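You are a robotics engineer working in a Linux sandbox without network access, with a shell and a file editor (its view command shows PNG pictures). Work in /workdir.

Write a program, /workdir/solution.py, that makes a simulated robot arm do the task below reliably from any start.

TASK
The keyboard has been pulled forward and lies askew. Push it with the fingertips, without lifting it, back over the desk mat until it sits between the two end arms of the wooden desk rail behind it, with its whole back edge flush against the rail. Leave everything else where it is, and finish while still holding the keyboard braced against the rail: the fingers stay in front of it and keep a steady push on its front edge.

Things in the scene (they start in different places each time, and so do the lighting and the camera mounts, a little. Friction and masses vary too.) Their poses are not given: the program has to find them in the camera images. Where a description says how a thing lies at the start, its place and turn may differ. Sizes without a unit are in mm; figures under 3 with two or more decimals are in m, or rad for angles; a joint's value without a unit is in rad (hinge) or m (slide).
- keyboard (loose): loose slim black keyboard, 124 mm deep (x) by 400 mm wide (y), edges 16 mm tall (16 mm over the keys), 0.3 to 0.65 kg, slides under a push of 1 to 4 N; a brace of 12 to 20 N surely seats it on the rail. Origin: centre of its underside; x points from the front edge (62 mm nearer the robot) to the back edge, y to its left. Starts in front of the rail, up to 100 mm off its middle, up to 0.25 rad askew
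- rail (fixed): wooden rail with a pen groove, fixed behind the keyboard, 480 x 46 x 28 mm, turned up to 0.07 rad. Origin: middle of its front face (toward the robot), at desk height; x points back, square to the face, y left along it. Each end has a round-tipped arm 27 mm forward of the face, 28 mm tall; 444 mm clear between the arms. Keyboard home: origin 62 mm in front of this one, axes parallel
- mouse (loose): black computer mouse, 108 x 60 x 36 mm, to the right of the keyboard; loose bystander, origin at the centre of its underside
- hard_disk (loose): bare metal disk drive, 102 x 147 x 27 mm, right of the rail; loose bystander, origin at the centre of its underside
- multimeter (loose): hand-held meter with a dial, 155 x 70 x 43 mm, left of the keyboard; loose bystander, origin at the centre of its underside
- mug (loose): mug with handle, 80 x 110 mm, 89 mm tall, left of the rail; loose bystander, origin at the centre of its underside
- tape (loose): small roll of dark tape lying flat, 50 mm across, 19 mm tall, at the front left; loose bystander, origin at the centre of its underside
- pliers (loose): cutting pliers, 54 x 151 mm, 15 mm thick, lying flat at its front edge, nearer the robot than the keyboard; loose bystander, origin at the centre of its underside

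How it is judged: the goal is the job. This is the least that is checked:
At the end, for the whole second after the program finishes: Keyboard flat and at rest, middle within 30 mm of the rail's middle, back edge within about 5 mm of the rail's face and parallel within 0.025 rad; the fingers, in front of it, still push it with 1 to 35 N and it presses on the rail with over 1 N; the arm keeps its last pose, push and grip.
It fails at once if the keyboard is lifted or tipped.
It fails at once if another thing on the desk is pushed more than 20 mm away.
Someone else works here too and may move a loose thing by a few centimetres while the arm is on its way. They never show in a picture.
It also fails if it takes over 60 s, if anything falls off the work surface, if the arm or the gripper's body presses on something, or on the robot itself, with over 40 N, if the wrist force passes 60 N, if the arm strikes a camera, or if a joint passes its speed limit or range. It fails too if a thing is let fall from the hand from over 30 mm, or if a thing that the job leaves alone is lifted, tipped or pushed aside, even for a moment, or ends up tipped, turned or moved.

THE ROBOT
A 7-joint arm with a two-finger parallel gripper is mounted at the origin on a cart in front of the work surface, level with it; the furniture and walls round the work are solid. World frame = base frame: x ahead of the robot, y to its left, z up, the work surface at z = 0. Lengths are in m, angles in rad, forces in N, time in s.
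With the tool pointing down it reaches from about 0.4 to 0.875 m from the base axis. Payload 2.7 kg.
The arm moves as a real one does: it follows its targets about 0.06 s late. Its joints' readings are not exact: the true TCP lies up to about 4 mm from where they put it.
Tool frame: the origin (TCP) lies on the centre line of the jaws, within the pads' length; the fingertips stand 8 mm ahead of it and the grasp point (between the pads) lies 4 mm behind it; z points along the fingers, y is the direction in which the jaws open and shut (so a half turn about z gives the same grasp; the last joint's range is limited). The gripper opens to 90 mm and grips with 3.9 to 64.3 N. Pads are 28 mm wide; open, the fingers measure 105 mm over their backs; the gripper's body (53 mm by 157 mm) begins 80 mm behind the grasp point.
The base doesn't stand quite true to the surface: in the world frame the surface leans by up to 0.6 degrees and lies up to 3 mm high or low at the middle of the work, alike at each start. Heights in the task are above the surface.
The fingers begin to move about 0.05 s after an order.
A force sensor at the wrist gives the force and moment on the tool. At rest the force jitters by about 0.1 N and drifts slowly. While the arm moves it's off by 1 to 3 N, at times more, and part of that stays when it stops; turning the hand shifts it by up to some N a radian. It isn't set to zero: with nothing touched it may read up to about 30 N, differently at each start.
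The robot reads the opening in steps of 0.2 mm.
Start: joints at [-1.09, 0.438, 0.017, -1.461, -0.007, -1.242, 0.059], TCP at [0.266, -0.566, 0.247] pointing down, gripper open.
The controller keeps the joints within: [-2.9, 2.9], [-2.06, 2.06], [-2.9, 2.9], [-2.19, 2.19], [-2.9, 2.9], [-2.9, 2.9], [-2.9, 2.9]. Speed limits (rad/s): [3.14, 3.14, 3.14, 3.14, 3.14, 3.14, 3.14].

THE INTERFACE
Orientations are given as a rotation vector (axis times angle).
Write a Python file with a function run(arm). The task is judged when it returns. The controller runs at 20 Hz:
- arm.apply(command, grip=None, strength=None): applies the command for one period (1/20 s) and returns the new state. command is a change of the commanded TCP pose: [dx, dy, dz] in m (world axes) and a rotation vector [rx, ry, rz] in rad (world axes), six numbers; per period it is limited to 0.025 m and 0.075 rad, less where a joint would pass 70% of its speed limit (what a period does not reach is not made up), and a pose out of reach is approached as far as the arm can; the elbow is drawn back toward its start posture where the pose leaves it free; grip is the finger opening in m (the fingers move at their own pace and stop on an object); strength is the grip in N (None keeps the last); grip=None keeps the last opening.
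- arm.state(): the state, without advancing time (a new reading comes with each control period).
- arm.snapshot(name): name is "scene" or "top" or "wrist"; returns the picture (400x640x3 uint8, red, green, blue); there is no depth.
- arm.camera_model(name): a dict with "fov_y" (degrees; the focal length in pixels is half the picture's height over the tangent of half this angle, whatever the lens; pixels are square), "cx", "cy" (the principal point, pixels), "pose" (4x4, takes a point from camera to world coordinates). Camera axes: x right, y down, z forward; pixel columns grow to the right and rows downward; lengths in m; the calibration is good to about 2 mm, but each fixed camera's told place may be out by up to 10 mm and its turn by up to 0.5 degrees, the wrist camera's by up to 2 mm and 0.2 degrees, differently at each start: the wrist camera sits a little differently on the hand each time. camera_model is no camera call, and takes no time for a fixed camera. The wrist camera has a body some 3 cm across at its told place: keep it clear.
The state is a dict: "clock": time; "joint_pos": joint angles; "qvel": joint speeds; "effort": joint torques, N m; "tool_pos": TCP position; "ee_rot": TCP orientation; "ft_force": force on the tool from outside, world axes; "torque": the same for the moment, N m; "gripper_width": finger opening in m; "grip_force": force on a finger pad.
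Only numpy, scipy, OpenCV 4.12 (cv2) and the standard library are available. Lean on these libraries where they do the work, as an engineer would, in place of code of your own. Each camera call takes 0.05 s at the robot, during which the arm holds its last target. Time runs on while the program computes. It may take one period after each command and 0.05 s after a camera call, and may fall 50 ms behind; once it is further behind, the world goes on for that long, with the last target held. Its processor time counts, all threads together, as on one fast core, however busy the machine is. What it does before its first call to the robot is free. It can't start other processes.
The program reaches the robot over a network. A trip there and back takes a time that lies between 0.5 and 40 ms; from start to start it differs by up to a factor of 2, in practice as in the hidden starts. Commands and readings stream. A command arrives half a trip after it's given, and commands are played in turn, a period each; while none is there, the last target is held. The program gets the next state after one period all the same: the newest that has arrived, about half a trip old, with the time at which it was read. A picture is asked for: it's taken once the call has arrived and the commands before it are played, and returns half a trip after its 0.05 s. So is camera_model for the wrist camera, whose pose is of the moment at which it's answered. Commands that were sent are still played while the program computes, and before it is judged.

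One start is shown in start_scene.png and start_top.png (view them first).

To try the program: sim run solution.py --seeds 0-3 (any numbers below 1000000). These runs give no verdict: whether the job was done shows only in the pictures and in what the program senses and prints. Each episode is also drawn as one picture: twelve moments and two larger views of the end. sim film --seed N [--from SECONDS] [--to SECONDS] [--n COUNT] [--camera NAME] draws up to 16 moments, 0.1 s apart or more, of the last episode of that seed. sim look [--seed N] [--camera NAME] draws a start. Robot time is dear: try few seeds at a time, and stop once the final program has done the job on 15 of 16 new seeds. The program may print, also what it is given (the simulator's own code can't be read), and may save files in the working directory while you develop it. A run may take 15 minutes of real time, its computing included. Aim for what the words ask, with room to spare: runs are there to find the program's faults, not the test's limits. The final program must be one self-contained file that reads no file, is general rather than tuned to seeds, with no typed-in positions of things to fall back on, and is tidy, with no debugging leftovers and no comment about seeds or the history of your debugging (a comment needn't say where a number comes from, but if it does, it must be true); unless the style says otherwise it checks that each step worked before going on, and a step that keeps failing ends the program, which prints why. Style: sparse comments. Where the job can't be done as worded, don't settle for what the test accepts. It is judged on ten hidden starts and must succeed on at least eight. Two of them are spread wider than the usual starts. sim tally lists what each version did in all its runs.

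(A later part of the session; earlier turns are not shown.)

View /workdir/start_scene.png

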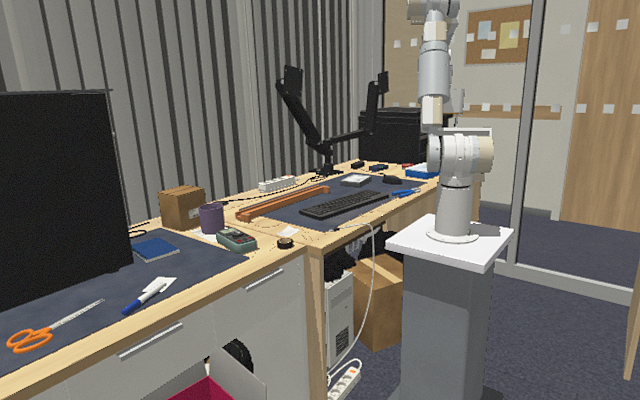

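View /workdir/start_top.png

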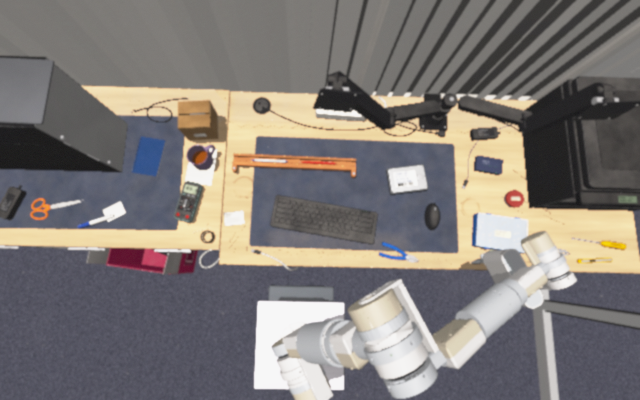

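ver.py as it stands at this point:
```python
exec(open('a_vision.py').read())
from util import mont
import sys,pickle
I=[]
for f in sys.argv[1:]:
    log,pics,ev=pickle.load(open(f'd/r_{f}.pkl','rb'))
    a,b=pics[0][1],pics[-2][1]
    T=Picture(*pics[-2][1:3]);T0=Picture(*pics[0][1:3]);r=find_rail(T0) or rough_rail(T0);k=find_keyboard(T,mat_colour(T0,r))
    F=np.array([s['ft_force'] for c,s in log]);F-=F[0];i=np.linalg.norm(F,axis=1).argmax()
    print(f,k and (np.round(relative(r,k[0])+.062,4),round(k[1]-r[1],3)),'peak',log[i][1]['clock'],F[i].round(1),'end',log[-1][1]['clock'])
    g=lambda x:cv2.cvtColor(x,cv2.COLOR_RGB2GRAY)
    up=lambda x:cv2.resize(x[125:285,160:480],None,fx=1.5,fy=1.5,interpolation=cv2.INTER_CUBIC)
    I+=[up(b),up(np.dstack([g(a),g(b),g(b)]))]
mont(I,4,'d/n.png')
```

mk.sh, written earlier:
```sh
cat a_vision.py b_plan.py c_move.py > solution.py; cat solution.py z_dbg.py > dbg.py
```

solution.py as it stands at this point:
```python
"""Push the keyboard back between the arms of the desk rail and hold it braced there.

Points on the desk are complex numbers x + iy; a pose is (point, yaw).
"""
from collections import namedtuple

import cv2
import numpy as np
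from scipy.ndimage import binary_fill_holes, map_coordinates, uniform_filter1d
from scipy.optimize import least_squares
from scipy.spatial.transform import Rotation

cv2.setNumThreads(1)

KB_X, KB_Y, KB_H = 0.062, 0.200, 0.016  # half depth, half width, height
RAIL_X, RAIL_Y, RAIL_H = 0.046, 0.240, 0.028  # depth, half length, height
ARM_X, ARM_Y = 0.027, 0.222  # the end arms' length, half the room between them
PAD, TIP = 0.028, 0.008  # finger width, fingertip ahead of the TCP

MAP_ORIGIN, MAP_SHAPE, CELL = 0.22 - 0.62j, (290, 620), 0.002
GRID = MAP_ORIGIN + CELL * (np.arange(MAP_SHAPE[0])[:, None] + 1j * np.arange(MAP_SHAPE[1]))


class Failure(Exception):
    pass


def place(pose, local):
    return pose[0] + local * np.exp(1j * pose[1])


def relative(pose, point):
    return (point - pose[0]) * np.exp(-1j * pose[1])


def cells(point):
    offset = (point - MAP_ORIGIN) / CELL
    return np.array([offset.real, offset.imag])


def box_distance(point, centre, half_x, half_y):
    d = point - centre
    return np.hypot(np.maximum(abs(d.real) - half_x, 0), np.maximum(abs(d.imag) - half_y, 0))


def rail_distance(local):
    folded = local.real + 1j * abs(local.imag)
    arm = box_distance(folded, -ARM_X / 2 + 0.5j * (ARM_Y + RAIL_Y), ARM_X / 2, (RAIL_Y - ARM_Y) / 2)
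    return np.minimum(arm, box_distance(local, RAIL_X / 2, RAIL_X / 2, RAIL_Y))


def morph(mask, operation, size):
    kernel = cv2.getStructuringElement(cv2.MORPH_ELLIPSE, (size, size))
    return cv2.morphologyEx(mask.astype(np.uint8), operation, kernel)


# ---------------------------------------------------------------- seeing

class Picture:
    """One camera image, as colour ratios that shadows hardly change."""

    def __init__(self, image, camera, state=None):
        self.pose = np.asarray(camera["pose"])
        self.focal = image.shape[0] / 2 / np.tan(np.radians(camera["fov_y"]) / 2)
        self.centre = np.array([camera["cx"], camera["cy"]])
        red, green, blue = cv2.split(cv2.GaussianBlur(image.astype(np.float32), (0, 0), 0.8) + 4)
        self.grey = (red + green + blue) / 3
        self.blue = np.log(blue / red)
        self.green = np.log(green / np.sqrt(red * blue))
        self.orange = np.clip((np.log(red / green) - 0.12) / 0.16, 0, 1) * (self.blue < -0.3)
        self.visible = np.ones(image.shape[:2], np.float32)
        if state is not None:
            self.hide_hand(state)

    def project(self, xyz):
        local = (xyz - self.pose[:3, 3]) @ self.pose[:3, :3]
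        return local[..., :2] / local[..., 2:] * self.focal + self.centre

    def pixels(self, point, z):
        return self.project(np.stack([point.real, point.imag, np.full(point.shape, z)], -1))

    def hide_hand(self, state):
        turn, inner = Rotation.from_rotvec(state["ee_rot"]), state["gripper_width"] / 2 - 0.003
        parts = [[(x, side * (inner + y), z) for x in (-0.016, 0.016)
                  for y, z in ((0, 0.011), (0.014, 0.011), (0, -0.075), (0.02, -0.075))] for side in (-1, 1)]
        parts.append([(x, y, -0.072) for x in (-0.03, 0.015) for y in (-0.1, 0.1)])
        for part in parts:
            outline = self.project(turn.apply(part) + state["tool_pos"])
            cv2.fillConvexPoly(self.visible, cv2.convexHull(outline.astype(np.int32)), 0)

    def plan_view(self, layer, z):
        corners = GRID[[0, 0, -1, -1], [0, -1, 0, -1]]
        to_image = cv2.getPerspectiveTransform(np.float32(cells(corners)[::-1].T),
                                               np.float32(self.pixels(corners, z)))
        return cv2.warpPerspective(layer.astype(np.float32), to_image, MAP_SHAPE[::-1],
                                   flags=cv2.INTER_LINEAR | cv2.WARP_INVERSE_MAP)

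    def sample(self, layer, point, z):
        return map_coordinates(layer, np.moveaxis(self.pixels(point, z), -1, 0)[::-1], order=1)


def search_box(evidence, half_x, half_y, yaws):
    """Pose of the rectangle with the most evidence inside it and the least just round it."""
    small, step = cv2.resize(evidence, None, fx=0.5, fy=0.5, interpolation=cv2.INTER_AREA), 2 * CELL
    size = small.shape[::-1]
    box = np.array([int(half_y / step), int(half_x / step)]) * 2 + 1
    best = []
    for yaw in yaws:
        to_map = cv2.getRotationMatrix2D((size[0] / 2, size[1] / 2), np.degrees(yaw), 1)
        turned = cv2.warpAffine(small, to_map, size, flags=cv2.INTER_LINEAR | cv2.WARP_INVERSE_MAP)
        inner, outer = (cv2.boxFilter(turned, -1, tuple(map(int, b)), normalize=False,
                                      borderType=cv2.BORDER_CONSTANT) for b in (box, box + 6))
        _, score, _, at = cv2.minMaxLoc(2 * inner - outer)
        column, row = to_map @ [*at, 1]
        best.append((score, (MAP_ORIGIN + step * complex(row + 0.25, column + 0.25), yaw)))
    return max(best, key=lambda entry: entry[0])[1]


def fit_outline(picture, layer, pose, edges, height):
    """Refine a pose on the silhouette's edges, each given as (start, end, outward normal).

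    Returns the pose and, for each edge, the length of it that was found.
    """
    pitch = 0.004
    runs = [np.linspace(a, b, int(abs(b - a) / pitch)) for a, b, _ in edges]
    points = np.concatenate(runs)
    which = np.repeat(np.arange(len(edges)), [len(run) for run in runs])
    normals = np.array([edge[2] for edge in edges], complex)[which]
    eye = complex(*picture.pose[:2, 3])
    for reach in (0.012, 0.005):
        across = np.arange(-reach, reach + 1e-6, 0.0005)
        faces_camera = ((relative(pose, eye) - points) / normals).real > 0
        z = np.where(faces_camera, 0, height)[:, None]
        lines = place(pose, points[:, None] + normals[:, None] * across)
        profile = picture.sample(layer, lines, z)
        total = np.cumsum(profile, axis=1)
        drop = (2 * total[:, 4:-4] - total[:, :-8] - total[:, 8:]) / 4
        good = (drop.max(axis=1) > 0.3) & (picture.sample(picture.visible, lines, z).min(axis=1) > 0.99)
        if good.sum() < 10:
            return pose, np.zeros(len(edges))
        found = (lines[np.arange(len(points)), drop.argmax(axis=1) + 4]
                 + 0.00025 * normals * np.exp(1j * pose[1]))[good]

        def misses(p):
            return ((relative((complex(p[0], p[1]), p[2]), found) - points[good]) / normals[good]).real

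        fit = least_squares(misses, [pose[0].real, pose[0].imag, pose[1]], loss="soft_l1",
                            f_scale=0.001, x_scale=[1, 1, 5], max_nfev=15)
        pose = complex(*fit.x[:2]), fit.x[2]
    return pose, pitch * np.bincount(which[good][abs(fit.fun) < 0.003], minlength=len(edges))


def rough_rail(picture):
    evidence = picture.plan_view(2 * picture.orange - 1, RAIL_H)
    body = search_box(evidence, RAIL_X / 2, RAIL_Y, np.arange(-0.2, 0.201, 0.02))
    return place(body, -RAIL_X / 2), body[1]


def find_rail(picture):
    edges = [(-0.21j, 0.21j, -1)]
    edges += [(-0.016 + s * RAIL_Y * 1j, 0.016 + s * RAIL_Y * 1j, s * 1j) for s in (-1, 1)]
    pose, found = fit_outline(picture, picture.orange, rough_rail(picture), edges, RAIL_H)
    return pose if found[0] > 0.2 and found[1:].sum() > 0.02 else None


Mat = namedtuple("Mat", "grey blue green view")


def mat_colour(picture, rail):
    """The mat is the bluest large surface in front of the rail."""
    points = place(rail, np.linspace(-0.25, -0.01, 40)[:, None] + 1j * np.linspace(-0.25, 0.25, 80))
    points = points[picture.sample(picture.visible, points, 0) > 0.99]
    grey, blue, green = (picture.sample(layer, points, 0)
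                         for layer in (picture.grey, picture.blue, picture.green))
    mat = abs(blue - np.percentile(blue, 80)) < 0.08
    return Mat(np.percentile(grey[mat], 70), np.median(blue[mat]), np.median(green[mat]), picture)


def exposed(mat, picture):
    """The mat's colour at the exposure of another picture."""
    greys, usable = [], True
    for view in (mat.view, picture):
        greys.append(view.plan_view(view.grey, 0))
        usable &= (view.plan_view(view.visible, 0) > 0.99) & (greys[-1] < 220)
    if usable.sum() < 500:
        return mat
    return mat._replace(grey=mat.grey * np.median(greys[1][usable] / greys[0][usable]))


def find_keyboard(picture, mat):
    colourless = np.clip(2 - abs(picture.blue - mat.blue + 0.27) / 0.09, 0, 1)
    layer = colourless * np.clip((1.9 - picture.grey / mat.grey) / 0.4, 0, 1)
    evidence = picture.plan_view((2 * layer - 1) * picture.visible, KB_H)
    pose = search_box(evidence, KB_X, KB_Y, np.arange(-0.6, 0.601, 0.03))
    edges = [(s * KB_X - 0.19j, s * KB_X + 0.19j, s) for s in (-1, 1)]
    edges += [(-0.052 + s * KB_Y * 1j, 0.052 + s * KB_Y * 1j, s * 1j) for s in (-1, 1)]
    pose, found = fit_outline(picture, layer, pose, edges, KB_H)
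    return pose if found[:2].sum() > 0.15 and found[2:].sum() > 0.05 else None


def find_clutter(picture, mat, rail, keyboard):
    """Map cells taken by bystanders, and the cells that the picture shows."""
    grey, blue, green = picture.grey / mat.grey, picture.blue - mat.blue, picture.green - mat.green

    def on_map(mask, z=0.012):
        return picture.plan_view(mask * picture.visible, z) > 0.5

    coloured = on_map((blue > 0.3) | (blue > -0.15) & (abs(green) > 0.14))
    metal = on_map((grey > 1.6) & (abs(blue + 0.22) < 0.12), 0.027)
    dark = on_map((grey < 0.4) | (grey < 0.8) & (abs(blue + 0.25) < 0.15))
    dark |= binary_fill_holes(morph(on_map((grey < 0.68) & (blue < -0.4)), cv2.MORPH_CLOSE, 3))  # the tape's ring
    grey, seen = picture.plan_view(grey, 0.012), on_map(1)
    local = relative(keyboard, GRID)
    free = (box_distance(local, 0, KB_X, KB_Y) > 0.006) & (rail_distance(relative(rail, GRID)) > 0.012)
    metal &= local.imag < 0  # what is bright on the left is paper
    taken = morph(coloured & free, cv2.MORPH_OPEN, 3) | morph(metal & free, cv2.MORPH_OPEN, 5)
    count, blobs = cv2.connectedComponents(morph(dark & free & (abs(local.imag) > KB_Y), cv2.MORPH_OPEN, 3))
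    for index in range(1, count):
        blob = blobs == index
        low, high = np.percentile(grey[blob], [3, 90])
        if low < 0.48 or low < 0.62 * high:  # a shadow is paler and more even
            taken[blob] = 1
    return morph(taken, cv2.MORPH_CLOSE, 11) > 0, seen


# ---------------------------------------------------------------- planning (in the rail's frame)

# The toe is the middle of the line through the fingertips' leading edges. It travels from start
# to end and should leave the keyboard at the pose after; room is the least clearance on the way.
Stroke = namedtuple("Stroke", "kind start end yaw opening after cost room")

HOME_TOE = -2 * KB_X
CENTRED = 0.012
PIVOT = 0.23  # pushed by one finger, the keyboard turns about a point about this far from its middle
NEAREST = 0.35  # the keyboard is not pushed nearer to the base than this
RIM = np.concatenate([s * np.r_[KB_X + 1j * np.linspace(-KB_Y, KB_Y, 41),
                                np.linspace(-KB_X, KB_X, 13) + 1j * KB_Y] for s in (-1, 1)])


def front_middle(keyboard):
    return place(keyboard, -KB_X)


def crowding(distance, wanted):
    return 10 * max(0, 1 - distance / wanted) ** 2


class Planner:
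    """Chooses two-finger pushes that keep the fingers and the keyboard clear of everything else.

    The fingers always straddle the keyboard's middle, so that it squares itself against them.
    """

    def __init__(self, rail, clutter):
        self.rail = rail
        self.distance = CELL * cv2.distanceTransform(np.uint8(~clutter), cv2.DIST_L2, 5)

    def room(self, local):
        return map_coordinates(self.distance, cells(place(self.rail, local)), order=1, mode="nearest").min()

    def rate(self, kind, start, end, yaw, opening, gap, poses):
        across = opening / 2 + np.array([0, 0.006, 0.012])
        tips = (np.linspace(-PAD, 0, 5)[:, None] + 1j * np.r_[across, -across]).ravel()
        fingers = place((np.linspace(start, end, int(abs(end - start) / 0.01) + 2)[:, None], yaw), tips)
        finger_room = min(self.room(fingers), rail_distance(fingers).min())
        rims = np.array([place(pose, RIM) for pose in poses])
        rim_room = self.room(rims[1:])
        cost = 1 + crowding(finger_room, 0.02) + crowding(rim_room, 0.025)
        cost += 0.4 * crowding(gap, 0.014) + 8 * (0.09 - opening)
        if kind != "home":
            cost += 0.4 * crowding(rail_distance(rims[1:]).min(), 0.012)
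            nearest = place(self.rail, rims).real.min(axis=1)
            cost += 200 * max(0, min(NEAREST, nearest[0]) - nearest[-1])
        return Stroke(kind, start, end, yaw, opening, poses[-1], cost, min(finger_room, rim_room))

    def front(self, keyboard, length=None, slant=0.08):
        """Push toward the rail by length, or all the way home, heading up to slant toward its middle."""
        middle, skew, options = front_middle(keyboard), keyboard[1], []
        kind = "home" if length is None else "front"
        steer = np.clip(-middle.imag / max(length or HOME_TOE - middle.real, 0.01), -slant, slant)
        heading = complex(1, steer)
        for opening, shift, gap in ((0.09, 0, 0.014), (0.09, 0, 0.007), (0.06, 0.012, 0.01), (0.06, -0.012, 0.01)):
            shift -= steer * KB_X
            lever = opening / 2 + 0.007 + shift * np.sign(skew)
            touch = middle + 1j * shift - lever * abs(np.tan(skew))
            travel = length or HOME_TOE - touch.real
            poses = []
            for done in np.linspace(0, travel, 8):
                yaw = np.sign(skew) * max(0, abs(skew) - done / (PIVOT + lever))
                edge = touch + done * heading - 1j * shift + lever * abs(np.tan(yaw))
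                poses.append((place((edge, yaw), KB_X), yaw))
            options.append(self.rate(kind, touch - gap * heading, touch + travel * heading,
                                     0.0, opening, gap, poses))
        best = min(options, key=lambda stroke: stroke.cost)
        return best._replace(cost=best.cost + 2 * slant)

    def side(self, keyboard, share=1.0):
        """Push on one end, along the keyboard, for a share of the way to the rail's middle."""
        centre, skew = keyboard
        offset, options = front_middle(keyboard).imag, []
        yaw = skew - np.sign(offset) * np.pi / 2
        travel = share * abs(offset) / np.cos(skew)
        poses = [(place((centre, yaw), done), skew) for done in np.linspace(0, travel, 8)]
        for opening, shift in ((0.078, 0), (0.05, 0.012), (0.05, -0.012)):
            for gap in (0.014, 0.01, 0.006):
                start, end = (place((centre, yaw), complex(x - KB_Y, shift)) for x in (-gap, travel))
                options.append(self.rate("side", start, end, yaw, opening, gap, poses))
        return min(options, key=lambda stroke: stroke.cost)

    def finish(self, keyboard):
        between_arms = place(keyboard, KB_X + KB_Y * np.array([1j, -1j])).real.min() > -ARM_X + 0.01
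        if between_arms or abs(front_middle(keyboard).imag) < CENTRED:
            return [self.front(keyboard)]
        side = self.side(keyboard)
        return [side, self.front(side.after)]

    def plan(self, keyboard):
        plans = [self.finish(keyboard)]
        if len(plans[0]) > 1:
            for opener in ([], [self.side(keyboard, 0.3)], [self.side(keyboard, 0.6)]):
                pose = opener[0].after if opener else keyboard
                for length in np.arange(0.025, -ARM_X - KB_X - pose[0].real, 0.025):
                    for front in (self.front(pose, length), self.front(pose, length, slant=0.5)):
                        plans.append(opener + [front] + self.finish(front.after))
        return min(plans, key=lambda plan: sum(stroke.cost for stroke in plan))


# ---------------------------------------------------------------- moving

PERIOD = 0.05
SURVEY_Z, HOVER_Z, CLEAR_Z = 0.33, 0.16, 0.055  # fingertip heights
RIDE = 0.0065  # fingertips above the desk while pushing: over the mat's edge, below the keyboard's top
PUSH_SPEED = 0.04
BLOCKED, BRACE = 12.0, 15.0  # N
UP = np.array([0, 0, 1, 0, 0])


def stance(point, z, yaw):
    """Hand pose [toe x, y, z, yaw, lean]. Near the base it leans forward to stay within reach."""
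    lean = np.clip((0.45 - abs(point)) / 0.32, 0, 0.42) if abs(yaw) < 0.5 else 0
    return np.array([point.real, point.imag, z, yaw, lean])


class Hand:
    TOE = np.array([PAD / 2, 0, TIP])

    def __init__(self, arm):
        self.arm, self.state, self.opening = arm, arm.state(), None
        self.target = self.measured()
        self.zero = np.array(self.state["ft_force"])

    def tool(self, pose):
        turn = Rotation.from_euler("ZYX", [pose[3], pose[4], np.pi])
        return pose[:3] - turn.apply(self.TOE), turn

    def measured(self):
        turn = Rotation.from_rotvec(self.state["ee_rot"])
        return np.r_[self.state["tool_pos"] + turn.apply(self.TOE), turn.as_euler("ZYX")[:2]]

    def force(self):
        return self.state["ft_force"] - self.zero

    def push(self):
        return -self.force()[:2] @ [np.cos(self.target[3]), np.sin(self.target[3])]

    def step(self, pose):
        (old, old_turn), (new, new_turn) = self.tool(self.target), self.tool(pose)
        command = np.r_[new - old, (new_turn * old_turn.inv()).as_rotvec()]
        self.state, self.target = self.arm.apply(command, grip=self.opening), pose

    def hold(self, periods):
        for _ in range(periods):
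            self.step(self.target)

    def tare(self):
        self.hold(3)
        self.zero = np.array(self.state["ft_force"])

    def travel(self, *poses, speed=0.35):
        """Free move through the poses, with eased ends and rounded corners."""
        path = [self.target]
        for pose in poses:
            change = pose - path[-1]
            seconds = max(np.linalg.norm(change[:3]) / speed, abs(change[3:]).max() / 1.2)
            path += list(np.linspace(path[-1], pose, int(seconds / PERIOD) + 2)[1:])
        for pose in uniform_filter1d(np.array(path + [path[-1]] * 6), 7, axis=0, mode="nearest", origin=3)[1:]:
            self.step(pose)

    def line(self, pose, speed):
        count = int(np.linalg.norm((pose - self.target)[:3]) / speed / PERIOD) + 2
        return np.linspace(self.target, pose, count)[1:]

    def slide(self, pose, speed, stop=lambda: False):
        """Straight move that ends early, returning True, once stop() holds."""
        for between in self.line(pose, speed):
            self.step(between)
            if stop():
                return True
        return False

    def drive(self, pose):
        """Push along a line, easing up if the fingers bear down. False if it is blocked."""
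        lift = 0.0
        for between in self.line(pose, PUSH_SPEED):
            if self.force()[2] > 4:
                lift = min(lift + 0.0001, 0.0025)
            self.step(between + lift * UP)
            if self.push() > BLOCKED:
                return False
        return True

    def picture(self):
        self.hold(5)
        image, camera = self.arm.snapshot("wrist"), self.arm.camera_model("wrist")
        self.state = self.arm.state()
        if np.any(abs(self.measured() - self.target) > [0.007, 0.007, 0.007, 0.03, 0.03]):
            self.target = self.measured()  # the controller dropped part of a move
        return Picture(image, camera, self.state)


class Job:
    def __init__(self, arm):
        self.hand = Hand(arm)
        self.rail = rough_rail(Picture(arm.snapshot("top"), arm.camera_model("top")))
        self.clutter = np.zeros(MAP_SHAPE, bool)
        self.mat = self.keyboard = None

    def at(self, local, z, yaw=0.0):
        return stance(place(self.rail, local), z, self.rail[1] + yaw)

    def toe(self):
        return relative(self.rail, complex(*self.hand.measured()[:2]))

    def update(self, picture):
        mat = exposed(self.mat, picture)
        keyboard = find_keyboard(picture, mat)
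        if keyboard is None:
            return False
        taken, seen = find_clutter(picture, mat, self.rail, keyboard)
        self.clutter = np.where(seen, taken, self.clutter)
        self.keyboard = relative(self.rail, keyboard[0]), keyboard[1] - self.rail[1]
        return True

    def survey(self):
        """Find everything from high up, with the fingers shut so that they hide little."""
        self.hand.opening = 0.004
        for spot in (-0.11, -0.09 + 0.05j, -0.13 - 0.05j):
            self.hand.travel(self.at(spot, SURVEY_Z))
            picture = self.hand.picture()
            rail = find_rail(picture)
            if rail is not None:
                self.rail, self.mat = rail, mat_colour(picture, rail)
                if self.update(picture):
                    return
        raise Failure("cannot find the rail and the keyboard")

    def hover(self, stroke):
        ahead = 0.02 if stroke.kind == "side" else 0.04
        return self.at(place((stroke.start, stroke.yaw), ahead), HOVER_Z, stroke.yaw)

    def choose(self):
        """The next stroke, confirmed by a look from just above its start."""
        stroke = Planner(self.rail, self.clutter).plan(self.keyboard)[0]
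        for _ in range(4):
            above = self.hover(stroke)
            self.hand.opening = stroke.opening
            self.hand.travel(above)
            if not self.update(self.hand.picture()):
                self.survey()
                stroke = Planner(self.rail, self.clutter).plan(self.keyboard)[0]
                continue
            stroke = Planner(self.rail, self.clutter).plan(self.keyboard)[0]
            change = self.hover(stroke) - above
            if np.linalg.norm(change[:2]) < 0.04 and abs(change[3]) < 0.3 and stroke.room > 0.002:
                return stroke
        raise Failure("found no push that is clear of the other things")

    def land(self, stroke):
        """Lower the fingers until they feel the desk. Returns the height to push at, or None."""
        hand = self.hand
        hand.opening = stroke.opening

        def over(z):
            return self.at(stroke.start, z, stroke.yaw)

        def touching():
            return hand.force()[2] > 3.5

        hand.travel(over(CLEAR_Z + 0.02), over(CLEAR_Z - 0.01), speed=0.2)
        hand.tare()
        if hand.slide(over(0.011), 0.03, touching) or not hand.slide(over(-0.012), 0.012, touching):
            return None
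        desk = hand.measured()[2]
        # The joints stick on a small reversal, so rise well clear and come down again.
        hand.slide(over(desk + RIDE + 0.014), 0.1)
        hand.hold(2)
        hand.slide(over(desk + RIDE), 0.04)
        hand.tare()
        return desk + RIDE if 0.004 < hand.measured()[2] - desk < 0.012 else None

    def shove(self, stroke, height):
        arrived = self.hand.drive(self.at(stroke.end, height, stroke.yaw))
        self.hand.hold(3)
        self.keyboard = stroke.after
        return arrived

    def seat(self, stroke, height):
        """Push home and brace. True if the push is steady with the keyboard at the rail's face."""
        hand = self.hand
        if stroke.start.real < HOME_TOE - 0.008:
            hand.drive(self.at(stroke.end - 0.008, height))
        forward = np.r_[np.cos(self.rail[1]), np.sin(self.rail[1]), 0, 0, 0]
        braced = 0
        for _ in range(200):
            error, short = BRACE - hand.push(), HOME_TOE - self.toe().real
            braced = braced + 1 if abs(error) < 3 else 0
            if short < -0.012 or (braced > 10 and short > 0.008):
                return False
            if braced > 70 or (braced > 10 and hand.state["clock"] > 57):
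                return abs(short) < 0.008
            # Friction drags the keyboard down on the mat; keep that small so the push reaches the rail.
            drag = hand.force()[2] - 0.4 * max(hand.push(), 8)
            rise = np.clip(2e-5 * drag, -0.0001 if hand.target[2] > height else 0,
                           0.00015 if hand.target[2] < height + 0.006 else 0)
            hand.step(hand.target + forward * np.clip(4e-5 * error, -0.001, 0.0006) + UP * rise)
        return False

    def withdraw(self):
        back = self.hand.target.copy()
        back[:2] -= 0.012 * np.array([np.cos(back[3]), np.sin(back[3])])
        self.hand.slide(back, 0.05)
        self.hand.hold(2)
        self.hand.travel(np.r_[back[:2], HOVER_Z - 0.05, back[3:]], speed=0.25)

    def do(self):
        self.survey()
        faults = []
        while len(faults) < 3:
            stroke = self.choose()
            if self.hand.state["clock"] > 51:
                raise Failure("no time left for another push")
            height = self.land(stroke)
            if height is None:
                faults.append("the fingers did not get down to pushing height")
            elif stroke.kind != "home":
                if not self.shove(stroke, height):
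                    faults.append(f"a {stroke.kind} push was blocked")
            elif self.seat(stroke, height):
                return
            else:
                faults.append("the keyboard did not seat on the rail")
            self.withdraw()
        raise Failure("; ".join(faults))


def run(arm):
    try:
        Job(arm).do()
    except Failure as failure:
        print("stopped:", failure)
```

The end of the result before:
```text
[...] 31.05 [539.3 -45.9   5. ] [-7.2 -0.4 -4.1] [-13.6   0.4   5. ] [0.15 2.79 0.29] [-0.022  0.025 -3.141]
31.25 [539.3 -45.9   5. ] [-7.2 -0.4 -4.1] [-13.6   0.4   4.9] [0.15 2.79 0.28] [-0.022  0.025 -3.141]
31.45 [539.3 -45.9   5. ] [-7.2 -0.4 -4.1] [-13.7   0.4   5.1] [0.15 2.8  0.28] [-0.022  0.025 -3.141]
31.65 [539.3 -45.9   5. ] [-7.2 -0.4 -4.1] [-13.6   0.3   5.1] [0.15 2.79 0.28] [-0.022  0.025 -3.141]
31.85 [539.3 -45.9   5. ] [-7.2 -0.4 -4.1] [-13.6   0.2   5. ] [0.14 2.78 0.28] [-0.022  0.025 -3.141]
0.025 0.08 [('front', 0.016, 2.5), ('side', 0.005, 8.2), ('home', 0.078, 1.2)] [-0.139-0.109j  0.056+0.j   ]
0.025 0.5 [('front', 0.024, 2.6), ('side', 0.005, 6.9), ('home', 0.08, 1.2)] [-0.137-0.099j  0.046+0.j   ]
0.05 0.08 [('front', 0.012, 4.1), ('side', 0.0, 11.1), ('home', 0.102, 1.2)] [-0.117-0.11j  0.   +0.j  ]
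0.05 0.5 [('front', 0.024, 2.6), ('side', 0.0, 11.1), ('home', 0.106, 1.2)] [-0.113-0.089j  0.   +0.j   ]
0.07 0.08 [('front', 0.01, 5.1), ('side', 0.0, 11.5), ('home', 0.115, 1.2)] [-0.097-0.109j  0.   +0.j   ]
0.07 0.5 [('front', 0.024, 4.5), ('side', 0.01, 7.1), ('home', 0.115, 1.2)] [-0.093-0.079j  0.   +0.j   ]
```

```bash
cd /workdir; python3 - <<'E'
s=open('c_move.py').read()
s=s.replace("for _ in range(200):","for _ in range(300):").replace('''            if braced > 70 or (braced > 10 and hand.state["clock"] > 57):
                return abs(short) < 0.008
''','''            if braced > 70 or hand.state["clock"] > LAST_MOMENT:
                return braced > 0 and abs(short) < 0.008
''').replace('> 51:','> LAST_STROKE:').replace("PUSH_SPEED = 0.04\n","PUSH_SPEED = 0.04\nLAST_STROKE, LAST_MOMENT = 49, 58  # s\n")
s=s.replace('''            elif self.seat(stroke, height):
                return
''','''            elif self.seat(stroke, height):
                print(f"braced with {self.hand.push():.1f} N, fingers "
                      f"{1000 * (HOME_TOE - self.toe().real):.1f} mm short of the expected place")
                return
''')
a=s.index("    def choose(");b=s.index("    def land(")
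s=s[:a]+'''    def next_stroke(self):
        return Planner(self.rail, self.clutter).plan(self.keyboard)[0]

    def choose(self):
        """The next stroke, confirmed by a look from above its start."""
        for _ in range(5):
            stroke = self.next_stroke()
            above, self.hand.opening = self.hover(stroke), stroke.opening
            self.hand.travel(above)
            if not self.update(self.hand.picture()):
                self.survey()
                continue
            stroke = self.next_stroke()
            change = self.hover(stroke) - above
            if np.linalg.norm(change[:2]) < 0.04 and abs(change[3]) < 0.3 and stroke.room > 0.002:
                return stroke
        raise Failure("could not confirm a push that is clear of the other things")

'''+s[b:]
s=s.replace("0.02 if stroke.kind","0.025 if stroke.kind")
open('c_move.py','w').write(s)
E
sh mk.sh; cat > x2.py <<'E'

_plan=Planner.plan
_n=[0]
def plan(self,k):
    _n[0]+=1
    return [self.front(k,0.06,0.5)] if _n[0]<=3 else _plan(self,k)
Planner.plan=plan
E
cat solution.py x2.py z_dbg.py > x.py; sim run x.py --seeds 16 | tee d/out; python3 ver.py $(grep -o 'r_[0-9a-f]*' d/out | cut -c3-); cat solution.py
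```

View /workdir/d/n.png

```text
seed 16: ran (41.03 s, 0.45 s of it while the program computed)
  peaks (forces smoothed over 0.04 s; joint_speed as a share of its limit): {'wrist_N': 20.7, 'joint_speed': 0.46}; upsets: ['keyboard was moved 20 mm at 3.0 s']
  printed:
      2.4 update (True, array([-0.1844, -0.0984,  0.1582]), 'mid y -0.1081')
      3.9 update (True, array([-0.1631, -0.1031,  0.1518]), 'mid y -0.1125')
      3.9 choose front [-0.237-0.136j -0.167-0.101j] op 0.060 after [-0.105-0.082j  0.   +0.j   ] room 0.020
      8.2 land 0.0045 at 0.0063 q [-0.28  0.47 -0.07 -2.12  0.06 -0.55 -0.38]
     10.4 shove (True, array([-0.9, -0.5,  0.2]), np.float64(0.0056))
     12.3 update (True, array([-0.105, -0.083,  0.013]), 'mid y -0.0838')
     14.4 update (True, array([-0.1024, -0.0853,  0.0075]), 'mid y -0.0858')
     14.4 choose side [-0.113-0.291j -0.114-0.2j  ] op 0.050 after [-0.103+0.j  0.007+0.j] room 0.007
     18.8 land 0.004 at 0.0066 q [-0.55  0.72  0.04 -1.61 -0.03 -0.82 -2.06]
     21.3 shove (True, array([ 0.1, -1.6,  1.3]), np.float64(0.005))
     24.3 update (True, array([-0.1058,  0.0046,  0.0106]), 'mid y 0.0039')
     24.3 choose home [-0.182+0.01j  -0.124+0.005j] op 0.090 after [-0.062+0.j  0.   +0.j] room 0.107
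     28.6 land 0.0061 at 0.0088 q [ 0.14  0.52 -0.18 -2.04  0.16 -0.59 -0.13]
     38.5 seat (np.True_, array([-15. ,   0.6,   5.8]), np.complex128(-0.1241+0.0049j), np.float64(0.0065))
    braced with 15.0 N, fingers 0.1 mm short of the expected place
    force change over last s [ 0.2 -0.1  0. ]
    d/r_1aa011.pkl
seed 16 drawn, picture: /workdir/pics/film_23_16.png
1 run
1aa011 (np.complex128(-0.002+0.0007j), np.float64(-0.006)) peak 32.3 [-13.1   2.   16.3] end 39.55
"""Push the keyboard back between the arms of the desk rail and hold it braced there.

Points on the desk are complex numbers x + iy; a pose is (point, yaw).
"""
from collections import namedtuple

import cv2
import numpy as np
from scipy.ndimage import binary_fill_holes, map_coordinates, uniform_filter1d
from scipy.optimize import least_squares
from scipy.spatial.transform import Rotation

cv2.setNumThreads(1)

KB_X, KB_Y, KB_H = 0.062, 0.200, 0.016  # half depth, half width, height
RAIL_X, RAIL_Y, RAIL_H = 0.046, 0.240, 0.028  # depth, half length, height
ARM_X, ARM_Y = 0.027, 0.222  # the end arms' length, half the room between them
PAD, TIP = 0.028, 0.008  # finger width, fingertip ahead of the TCP

MAP_ORIGIN, MAP_SHAPE, CELL = 0.22 - 0.62j, (290, 620), 0.002
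GRID = MAP_ORIGIN + CELL * (np.arange(MAP_SHAPE[0])[:, None] + 1j * np.arange(MAP_SHAPE[1]))


class Failure(Exception):
    pass


def place(pose, local):
    return pose[0] + local * np.exp(1j * pose[1])


def relative(pose, point):
    return (point - pose[0]) * np.exp(-1j * pose[1])


def cells(point):
    offset = (point - MAP_ORIGIN) / CELL
    return np.array([offset.real, offset.imag])


def box_distance(point, centre, half_x, half_y):
    d = point - centre
    return np.hypot(np.maximum(abs(d.real) - half_x, 0), np.maximum(abs(d.imag) - half_y, 0))


def rail_distance(local):
    folded = local.real + 1j * abs(local.imag)
    arm = box_distance(folded, -ARM_X / 2 + 0.5j * (ARM_Y + RAIL_Y), ARM_X / 2, (RAIL_Y - ARM_Y) / 2)
    return np.minimum(arm, box_distance(local, RAIL_X / 2, RAIL_X / 2, RAIL_Y))


def morph(mask, operation, size):
    kernel = cv2.getStructuringElement(cv2.MORPH_ELLIPSE, (size, size))
    return cv2.morphologyEx(mask.astype(np.uint8), operation, kernel)


# ---------------------------------------------------------------- seeing

class Picture:
    """One camera image, as colour ratios that shadows hardly change."""

    def __init__(self, image, camera, state=None):
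        self.pose = np.asarray(camera["pose"])
        self.focal = image.shape[0] / 2 / np.tan(np.radians(camera["fov_y"]) / 2)
        self.centre = np.array([camera["cx"], camera["cy"]])
        red, green, blue = cv2.split(cv2.GaussianBlur(image.astype(np.float32), (0, 0), 0.8) + 4)
        self.grey = (red + green + blue) / 3
        self.blue = np.log(blue / red)
        self.green = np.log(green / np.sqrt(red * blue))
        self.orange = np.clip((np.log(red / green) - 0.12) / 0.16, 0, 1) * (self.blue < -0.3)
        self.visible = np.ones(image.shape[:2], np.float32)
        if state is not None:
            self.hide_hand(state)

    def project(self, xyz):
        local = (xyz - self.pose[:3, 3]) @ self.pose[:3, :3]
        return local[..., :2] / local[..., 2:] * self.focal + self.centre

    def pixels(self, point, z):
        return self.project(np.stack([point.real, point.imag, np.full(point.shape, z)], -1))

    def hide_hand(self, state):
        turn, inner = Rotation.from_rotvec(state["ee_rot"]), state["gripper_width"] / 2 - 0.003
        parts = [[(x, side * (inner + y), z) for x in (-0.016, 0.016)
                  for y, z in ((0, 0.011), (0.014, 0.011), (0, -0.075), (0.02, -0.075))] for side in (-1, 1)]
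        parts.append([(x, y, -0.072) for x in (-0.03, 0.015) for y in (-0.1, 0.1)])
        for part in parts:
            outline = self.project(turn.apply(part) + state["tool_pos"])
            cv2.fillConvexPoly(self.visible, cv2.convexHull(outline.astype(np.int32)), 0)

    def plan_view(self, layer, z):
        corners = GRID[[0, 0, -1, -1], [0, -1, 0, -1]]
        to_image = cv2.getPerspectiveTransform(np.float32(cells(corners)[::-1].T),
                                               np.float32(self.pixels(corners, z)))
        return cv2.warpPerspective(layer.astype(np.float32), to_image, MAP_SHAPE[::-1],
                                   flags=cv2.INTER_LINEAR | cv2.WARP_INVERSE_MAP)

    def sample(self, layer, point, z):
        return map_coordinates(layer, np.moveaxis(self.pixels(point, z), -1, 0)[::-1], order=1)


def search_box(evidence, half_x, half_y, yaws):
    """Pose of the rectangle with the most evidence inside it and the least just round it."""
    small, step = cv2.resize(evidence, None, fx=0.5, fy=0.5, interpolation=cv2.INTER_AREA), 2 * CELL
    size = small.shape[::-1]
    box = np.array([int(half_y / step), int(half_x / step)]) * 2 + 1
    best = []
    for yaw in yaws:
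        to_map = cv2.getRotationMatrix2D((size[0] / 2, size[1] / 2), np.degrees(yaw), 1)
        turned = cv2.warpAffine(small, to_map, size, flags=cv2.INTER_LINEAR | cv2.WARP_INVERSE_MAP)
        inner, outer = (cv2.boxFilter(turned, -1, tuple(map(int, b)), normalize=False,
                                      borderType=cv2.BORDER_CONSTANT) for b in (box, box + 6))
        _, score, _, at = cv2.minMaxLoc(2 * inner - outer)
        column, row = to_map @ [*at, 1]
        best.append((score, (MAP_ORIGIN + step * complex(row + 0.25, column + 0.25), yaw)))
    return max(best, key=lambda entry: entry[0])[1]


def fit_outline(picture, layer, pose, edges, height):
    """Refine a pose on the silhouette's edges, each given as (start, end, outward normal).

    Returns the pose and, for each edge, the length of it that was found.
    """
    pitch = 0.004
    runs = [np.linspace(a, b, int(abs(b - a) / pitch)) for a, b, _ in edges]
    points = np.concatenate(runs)
    which = np.repeat(np.arange(len(edges)), [len(run) for run in runs])
    normals = np.array([edge[2] for edge in edges], complex)[which]
    eye = complex(*picture.pose[:2, 3])
    for reach in (0.012, 0.005):
        across = np.arange(-reach, reach + 1e-6, 0.0005)
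        faces_camera = ((relative(pose, eye) - points) / normals).real > 0
        z = np.where(faces_camera, 0, height)[:, None]
        lines = place(pose, points[:, None] + normals[:, None] * across)
        profile = picture.sample(layer, lines, z)
        total = np.cumsum(profile, axis=1)
        drop = (2 * total[:, 4:-4] - total[:, :-8] - total[:, 8:]) / 4
        good = (drop.max(axis=1) > 0.3) & (picture.sample(picture.visible, lines, z).min(axis=1) > 0.99)
        if good.sum() < 10:
            return pose, np.zeros(len(edges))
        found = (lines[np.arange(len(points)), drop.argmax(axis=1) + 4]
                 + 0.00025 * normals * np.exp(1j * pose[1]))[good]

        def misses(p):
            return ((relative((complex(p[0], p[1]), p[2]), found) - points[good]) / normals[good]).real

        fit = least_squares(misses, [pose[0].real, pose[0].imag, pose[1]], loss="soft_l1",
                            f_scale=0.001, x_scale=[1, 1, 5], max_nfev=15)
        pose = complex(*fit.x[:2]), fit.x[2]
    return pose, pitch * np.bincount(which[good][abs(fit.fun) < 0.003], minlength=len(edges))


def rough_rail(picture):
    evidence = picture.plan_view(2 * picture.orange - 1, RAIL_H)
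    body = search_box(evidence, RAIL_X / 2, RAIL_Y, np.arange(-0.2, 0.201, 0.02))
    return place(body, -RAIL_X / 2), body[1]


def find_rail(picture):
    edges = [(-0.21j, 0.21j, -1)]
    edges += [(-0.016 + s * RAIL_Y * 1j, 0.016 + s * RAIL_Y * 1j, s * 1j) for s in (-1, 1)]
    pose, found = fit_outline(picture, picture.orange, rough_rail(picture), edges, RAIL_H)
    return pose if found[0] > 0.2 and found[1:].sum() > 0.02 else None


Mat = namedtuple("Mat", "grey blue green view")


def mat_colour(picture, rail):
    """The mat is the bluest large surface in front of the rail."""
    points = place(rail, np.linspace(-0.25, -0.01, 40)[:, None] + 1j * np.linspace(-0.25, 0.25, 80))
    points = points[picture.sample(picture.visible, points, 0) > 0.99]
    grey, blue, green = (picture.sample(layer, points, 0)
                         for layer in (picture.grey, picture.blue, picture.green))
    mat = abs(blue - np.percentile(blue, 80)) < 0.08
    return Mat(np.percentile(grey[mat], 70), np.median(blue[mat]), np.median(green[mat]), picture)


def exposed(mat, picture):
    """The mat's colour at the exposure of another picture."""
    greys, usable = [], True
    for view in (mat.view, picture):
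        greys.append(view.plan_view(view.grey, 0))
        usable &= (view.plan_view(view.visible, 0) > 0.99) & (greys[-1] < 220)
    if usable.sum() < 500:
        return mat
    return mat._replace(grey=mat.grey * np.median(greys[1][usable] / greys[0][usable]))


def find_keyboard(picture, mat):
    colourless = np.clip(2 - abs(picture.blue - mat.blue + 0.27) / 0.09, 0, 1)
    layer = colourless * np.clip((1.9 - picture.grey / mat.grey) / 0.4, 0, 1)
    evidence = picture.plan_view((2 * layer - 1) * picture.visible, KB_H)
    pose = search_box(evidence, KB_X, KB_Y, np.arange(-0.6, 0.601, 0.03))
    edges = [(s * KB_X - 0.19j, s * KB_X + 0.19j, s) for s in (-1, 1)]
    edges += [(-0.052 + s * KB_Y * 1j, 0.052 + s * KB_Y * 1j, s * 1j) for s in (-1, 1)]
    pose, found = fit_outline(picture, layer, pose, edges, KB_H)
    return pose if found[:2].sum() > 0.15 and found[2:].sum() > 0.05 else None


def find_clutter(picture, mat, rail, keyboard):
    """Map cells taken by bystanders, and the cells that the picture shows."""
    grey, blue, green = picture.grey / mat.grey, picture.blue - mat.blue, picture.green - mat.green

    def on_map(mask, z=0.012):
        return picture.plan_view(mask * picture.visible, z) > 0.5

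    coloured = on_map((blue > 0.3) | (blue > -0.15) & (abs(green) > 0.14))
    metal = on_map((grey > 1.6) & (abs(blue + 0.22) < 0.12), 0.027)
    dark = on_map((grey < 0.4) | (grey < 0.8) & (abs(blue + 0.25) < 0.15))
    dark |= binary_fill_holes(morph(on_map((grey < 0.68) & (blue < -0.4)), cv2.MORPH_CLOSE, 3))  # the tape's ring
    grey, seen = picture.plan_view(grey, 0.012), on_map(1)
    local = relative(keyboard, GRID)
    free = (box_distance(local, 0, KB_X, KB_Y) > 0.006) & (rail_distance(relative(rail, GRID)) > 0.012)
    metal &= local.imag < 0  # what is bright on the left is paper
    taken = morph(coloured & free, cv2.MORPH_OPEN, 3) | morph(metal & free, cv2.MORPH_OPEN, 5)
    count, blobs = cv2.connectedComponents(morph(dark & free & (abs(local.imag) > KB_Y), cv2.MORPH_OPEN, 3))
    for index in range(1, count):
        blob = blobs == index
        low, high = np.percentile(grey[blob], [3, 90])
        if low < 0.48 or low < 0.62 * high:  # a shadow is paler and more even
            taken[blob] = 1
    return morph(taken, cv2.MORPH_CLOSE, 11) > 0, seen


# ---------------------------------------------------------------- planning (in the rail's frame)

# The toe is the middle of the line through the fingertips' leading edges. It travels from start
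# to end and should leave the keyboard at the pose after; room is the least clearance on the way.
Stroke = namedtuple("Stroke", "kind start end yaw opening after cost room")

HOME_TOE = -2 * KB_X
CENTRED = 0.012
PIVOT = 0.23  # pushed by one finger, the keyboard turns about a point about this far from its middle
NEAREST = 0.35  # the keyboard is not pushed nearer to the base than this
RIM = np.concatenate([s * np.r_[KB_X + 1j * np.linspace(-KB_Y, KB_Y, 41),
                                np.linspace(-KB_X, KB_X, 13) + 1j * KB_Y] for s in (-1, 1)])


def front_middle(keyboard):
    return place(keyboard, -KB_X)


def crowding(distance, wanted):
    return 10 * max(0, 1 - distance / wanted) ** 2


class Planner:
    """Chooses two-finger pushes that keep the fingers and the keyboard clear of everything else.

    The fingers always straddle the keyboard's middle, so that it squares itself against them.
    """

    def __init__(self, rail, clutter):
        self.rail = rail
        self.distance = CELL * cv2.distanceTransform(np.uint8(~clutter), cv2.DIST_L2, 5)

    def room(self, local):
        return map_coordinates(self.distance, cells(place(self.rail, local)), order=1, mode="nearest").min()

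    def rate(self, kind, start, end, yaw, opening, gap, poses):
        across = opening / 2 + np.array([0, 0.006, 0.012])
        tips = (np.linspace(-PAD, 0, 5)[:, None] + 1j * np.r_[across, -across]).ravel()
        fingers = place((np.linspace(start, end, int(abs(end - start) / 0.01) + 2)[:, None], yaw), tips)
        finger_room = min(self.room(fingers), rail_distance(fingers).min())
        rims = np.array([place(pose, RIM) for pose in poses])
        rim_room = self.room(rims[1:])
        cost = 1 + crowding(finger_room, 0.02) + crowding(rim_room, 0.025)
        cost += 0.4 * crowding(gap, 0.014) + 8 * (0.09 - opening)
        if kind != "home":
            cost += 0.4 * crowding(rail_distance(rims[1:]).min(), 0.012)
            nearest = place(self.rail, rims).real.min(axis=1)
            cost += 200 * max(0, min(NEAREST, nearest[0]) - nearest[-1])
        return Stroke(kind, start, end, yaw, opening, poses[-1], cost, min(finger_room, rim_room))

    def front(self, keyboard, length=None, slant=0.08):
        """Push toward the rail by length, or all the way home, heading up to slant toward its middle."""
        middle, skew, options = front_middle(keyboard), keyboard[1], []
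        kind = "home" if length is None else "front"
        steer = np.clip(-middle.imag / max(length or HOME_TOE - middle.real, 0.01), -slant, slant)
        heading = complex(1, steer)
        for opening, shift, gap in ((0.09, 0, 0.014), (0.09, 0, 0.007), (0.06, 0.012, 0.01), (0.06, -0.012, 0.01)):
            shift -= steer * KB_X
            lever = opening / 2 + 0.007 + shift * np.sign(skew)
            touch = middle + 1j * shift - lever * abs(np.tan(skew))
            travel = length or HOME_TOE - touch.real
            poses = []
            for done in np.linspace(0, travel, 8):
                yaw = np.sign(skew) * max(0, abs(skew) - done / (PIVOT + lever))
                edge = touch + done * heading - 1j * shift + lever * abs(np.tan(yaw))
                poses.append((place((edge, yaw), KB_X), yaw))
            options.append(self.rate(kind, touch - gap * heading, touch + travel * heading,
                                     0.0, opening, gap, poses))
        best = min(options, key=lambda stroke: stroke.cost)
        return best._replace(cost=best.cost + 2 * slant)

    def side(self, keyboard, share=1.0):
        """Push on one end, along the keyboard, for a share of the way to the rail's middle."""
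        centre, skew = keyboard
        offset, options = front_middle(keyboard).imag, []
        yaw = skew - np.sign(offset) * np.pi / 2
        travel = share * abs(offset) / np.cos(skew)
        poses = [(place((centre, yaw), done), skew) for done in np.linspace(0, travel, 8)]
        for opening, shift in ((0.078, 0), (0.05, 0.012), (0.05, -0.012)):
            for gap in (0.014, 0.01, 0.006):
                start, end = (place((centre, yaw), complex(x - KB_Y, shift)) for x in (-gap, travel))
                options.append(self.rate("side", start, end, yaw, opening, gap, poses))
        return min(options, key=lambda stroke: stroke.cost)

    def finish(self, keyboard):
        between_arms = place(keyboard, KB_X + KB_Y * np.array([1j, -1j])).real.min() > -ARM_X + 0.01
        if between_arms or abs(front_middle(keyboard).imag) < CENTRED:
            return [self.front(keyboard)]
        side = self.side(keyboard)
        return [side, self.front(side.after)]

    def plan(self, keyboard):
        plans = [self.finish(keyboard)]
        if len(plans[0]) > 1:
            for opener in ([], [self.side(keyboard, 0.3)], [self.side(keyboard, 0.6)]):
                pose = opener[0].after if opener else keyboard
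                for length in np.arange(0.025, -ARM_X - KB_X - pose[0].real, 0.025):
                    for front in (self.front(pose, length), self.front(pose, length, slant=0.5)):
                        plans.append(opener + [front] + self.finish(front.after))
        return min(plans, key=lambda plan: sum(stroke.cost for stroke in plan))


# ---------------------------------------------------------------- moving

PERIOD = 0.05
SURVEY_Z, HOVER_Z, CLEAR_Z = 0.33, 0.16, 0.055  # fingertip heights
RIDE = 0.0065  # fingertips above the desk while pushing: over the mat's edge, below the keyboard's top
PUSH_SPEED = 0.04
LAST_STROKE, LAST_MOMENT = 49, 58  # s
BLOCKED, BRACE = 12.0, 15.0  # N
UP = np.array([0, 0, 1, 0, 0])


def stance(point, z, yaw):
    """Hand pose [toe x, y, z, yaw, lean]. Near the base it leans forward to stay within reach."""
    lean = np.clip((0.45 - abs(point)) / 0.32, 0, 0.42) if abs(yaw) < 0.5 else 0
    return np.array([point.real, point.imag, z, yaw, lean])


class Hand:
    TOE = np.array([PAD / 2, 0, TIP])

    def __init__(self, arm):
        self.arm, self.state, self.opening = arm, arm.state(), None
        self.target = self.measured()
        self.zero = np.array(self.state["ft_force"])

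    def tool(self, pose):
        turn = Rotation.from_euler("ZYX", [pose[3], pose[4], np.pi])
        return pose[:3] - turn.apply(self.TOE), turn

    def measured(self):
        turn = Rotation.from_rotvec(self.state["ee_rot"])
        return np.r_[self.state["tool_pos"] + turn.apply(self.TOE), turn.as_euler("ZYX")[:2]]

    def force(self):
        return self.state["ft_force"] - self.zero

    def push(self):
        return -self.force()[:2] @ [np.cos(self.target[3]), np.sin(self.target[3])]

    def step(self, pose):
        (old, old_turn), (new, new_turn) = self.tool(self.target), self.tool(pose)
        command = np.r_[new - old, (new_turn * old_turn.inv()).as_rotvec()]
        self.state, self.target = self.arm.apply(command, grip=self.opening), pose

    def hold(self, periods):
        for _ in range(periods):
            self.step(self.target)

    def tare(self):
        self.hold(3)
        self.zero = np.array(self.state["ft_force"])

    def travel(self, *poses, speed=0.35):
        """Free move through the poses, with eased ends and rounded corners."""
        path = [self.target]
        for pose in poses:
            change = pose - path[-1]
            seconds = max(np.linalg.norm(change[:3]) / speed, abs(change[3:]).max() / 1.2)
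            path += list(np.linspace(path[-1], pose, int(seconds / PERIOD) + 2)[1:])
        for pose in uniform_filter1d(np.array(path + [path[-1]] * 6), 7, axis=0, mode="nearest", origin=3)[1:]:
            self.step(pose)

    def line(self, pose, speed):
        count = int(np.linalg.norm((pose - self.target)[:3]) / speed / PERIOD) + 2
        return np.linspace(self.target, pose, count)[1:]

    def slide(self, pose, speed, stop=lambda: False):
        """Straight move that ends early, returning True, once stop() holds."""
        for between in self.line(pose, speed):
            self.step(between)
            if stop():
                return True
        return False

    def drive(self, pose):
        """Push along a line, easing up if the fingers bear down. False if it is blocked."""
        lift = 0.0
        for between in self.line(pose, PUSH_SPEED):
            if self.force()[2] > 4:
                lift = min(lift + 0.0001, 0.0025)
            self.step(between + lift * UP)
            if self.push() > BLOCKED:
                return False
        return True

    def picture(self):
        self.hold(5)
        image, camera = self.arm.snapshot("wrist"), self.arm.camera_model("wrist")
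        self.state = self.arm.state()
        if np.any(abs(self.measured() - self.target) > [0.007, 0.007, 0.007, 0.03, 0.03]):
            self.target = self.measured()  # the controller dropped part of a move
        return Picture(image, camera, self.state)


class Job:
    def __init__(self, arm):
        self.hand = Hand(arm)
        self.rail = rough_rail(Picture(arm.snapshot("top"), arm.camera_model("top")))
        self.clutter = np.zeros(MAP_SHAPE, bool)
        self.mat = self.keyboard = None

    def at(self, local, z, yaw=0.0):
        return stance(place(self.rail, local), z, self.rail[1] + yaw)

    def toe(self):
        return relative(self.rail, complex(*self.hand.measured()[:2]))

    def update(self, picture):
        mat = exposed(self.mat, picture)
        keyboard = find_keyboard(picture, mat)
        if keyboard is None:
            return False
        taken, seen = find_clutter(picture, mat, self.rail, keyboard)
        self.clutter = np.where(seen, taken, self.clutter)
        self.keyboard = relative(self.rail, keyboard[0]), keyboard[1] - self.rail[1]
        return True

    def survey(self):
        """Find everything from high up, with the fingers shut so that they hide little."""
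        self.hand.opening = 0.004
        for spot in (-0.11, -0.09 + 0.05j, -0.13 - 0.05j):
            self.hand.travel(self.at(spot, SURVEY_Z))
            picture = self.hand.picture()
            rail = find_rail(picture)
            if rail is not None:
                self.rail, self.mat = rail, mat_colour(picture, rail)
                if self.update(picture):
                    return
        raise Failure("cannot find the rail and the keyboard")

    def hover(self, stroke):
        ahead = 0.025 if stroke.kind == "side" else 0.04
        return self.at(place((stroke.start, stroke.yaw), ahead), HOVER_Z, stroke.yaw)

    def next_stroke(self):
        return Planner(self.rail, self.clutter).plan(self.keyboard)[0]

    def choose(self):
        """The next stroke, confirmed by a look from above its start."""
        for _ in range(5):
            stroke = self.next_stroke()
            above, self.hand.opening = self.hover(stroke), stroke.opening
            self.hand.travel(above)
            if not self.update(self.hand.picture()):
                self.survey()
                continue
            stroke = self.next_stroke()
            change = self.hover(stroke) - above
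            if np.linalg.norm(change[:2]) < 0.04 and abs(change[3]) < 0.3 and stroke.room > 0.002:
                return stroke
        raise Failure("could not confirm a push that is clear of the other things")

    def land(self, stroke):
        """Lower the fingers until they feel the desk. Returns the height to push at, or None."""
        hand = self.hand
        hand.opening = stroke.opening

        def over(z):
            return self.at(stroke.start, z, stroke.yaw)

        def touching():
            return hand.force()[2] > 3.5

        hand.travel(over(CLEAR_Z + 0.02), over(CLEAR_Z - 0.01), speed=0.2)
        hand.tare()
        if hand.slide(over(0.011), 0.03, touching) or not hand.slide(over(-0.012), 0.012, touching):
            return None
        desk = hand.measured()[2]
        # The joints stick on a small reversal, so rise well clear and come down again.
        hand.slide(over(desk + RIDE + 0.014), 0.1)
        hand.hold(2)
        hand.slide(over(desk + RIDE), 0.04)
        hand.tare()
        return desk + RIDE if 0.004 < hand.measured()[2] - desk < 0.012 else None

    def shove(self, stroke, height):
        arrived = self.hand.drive(self.at(stroke.end, height, stroke.yaw))
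        self.hand.hold(3)
        self.keyboard = stroke.after
        return arrived

    def seat(self, stroke, height):
        """Push home and brace. True if the push is steady with the keyboard at the rail's face."""
        hand = self.hand
        if stroke.start.real < HOME_TOE - 0.008:
            hand.drive(self.at(stroke.end - 0.008, height))
        forward = np.r_[np.cos(self.rail[1]), np.sin(self.rail[1]), 0, 0, 0]
        braced = 0
        for _ in range(300):
            error, short = BRACE - hand.push(), HOME_TOE - self.toe().real
            braced = braced + 1 if abs(error) < 3 else 0
            if short < -0.012 or (braced > 10 and short > 0.008):
                return False
            if braced > 70 or hand.state["clock"] > LAST_MOMENT:
                return braced > 0 and abs(short) < 0.008
            # Friction drags the keyboard down on the mat; keep that small so the push reaches the rail.
            drag = hand.force()[2] - 0.4 * max(hand.push(), 8)
            rise = np.clip(2e-5 * drag, -0.0001 if hand.target[2] > height else 0,
                           0.00015 if hand.target[2] < height + 0.006 else 0)
            hand.step(hand.target + forward * np.clip(4e-5 * error, -0.001, 0.0006) + UP * rise)
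        return False

    def withdraw(self):
        back = self.hand.target.copy()
        back[:2] -= 0.012 * np.array([np.cos(back[3]), np.sin(back[3])])
        self.hand.slide(back, 0.05)
        self.hand.hold(2)
        self.hand.travel(np.r_[back[:2], HOVER_Z - 0.05, back[3:]], speed=0.25)

    def do(self):
        self.survey()
        faults = []
        while len(faults) < 3:
            stroke = self.choose()
            if self.hand.state["clock"] > LAST_STROKE:
                raise Failure("no time left for another push")
            height = self.land(stroke)
            if height is None:
                faults.append("the fingers did not get down to pushing height")
            elif stroke.kind != "home":
                if not self.shove(stroke, height):
                    faults.append(f"a {stroke.kind} push was blocked")
            elif self.seat(stroke, height):
                print(f"braced with {self.hand.push():.1f} N, fingers "
                      f"{1000 * (HOME_TOE - self.toe().real):.1f} mm short of the expected place")
                return
            else:
                faults.append("the keyboard did not seat on the rail")
            self.withdraw()
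        raise Failure("; ".join(faults))


def run(arm):
    try:
        Job(arm).do()
    except Failure as failure:
        print("stopped:", failure)
```

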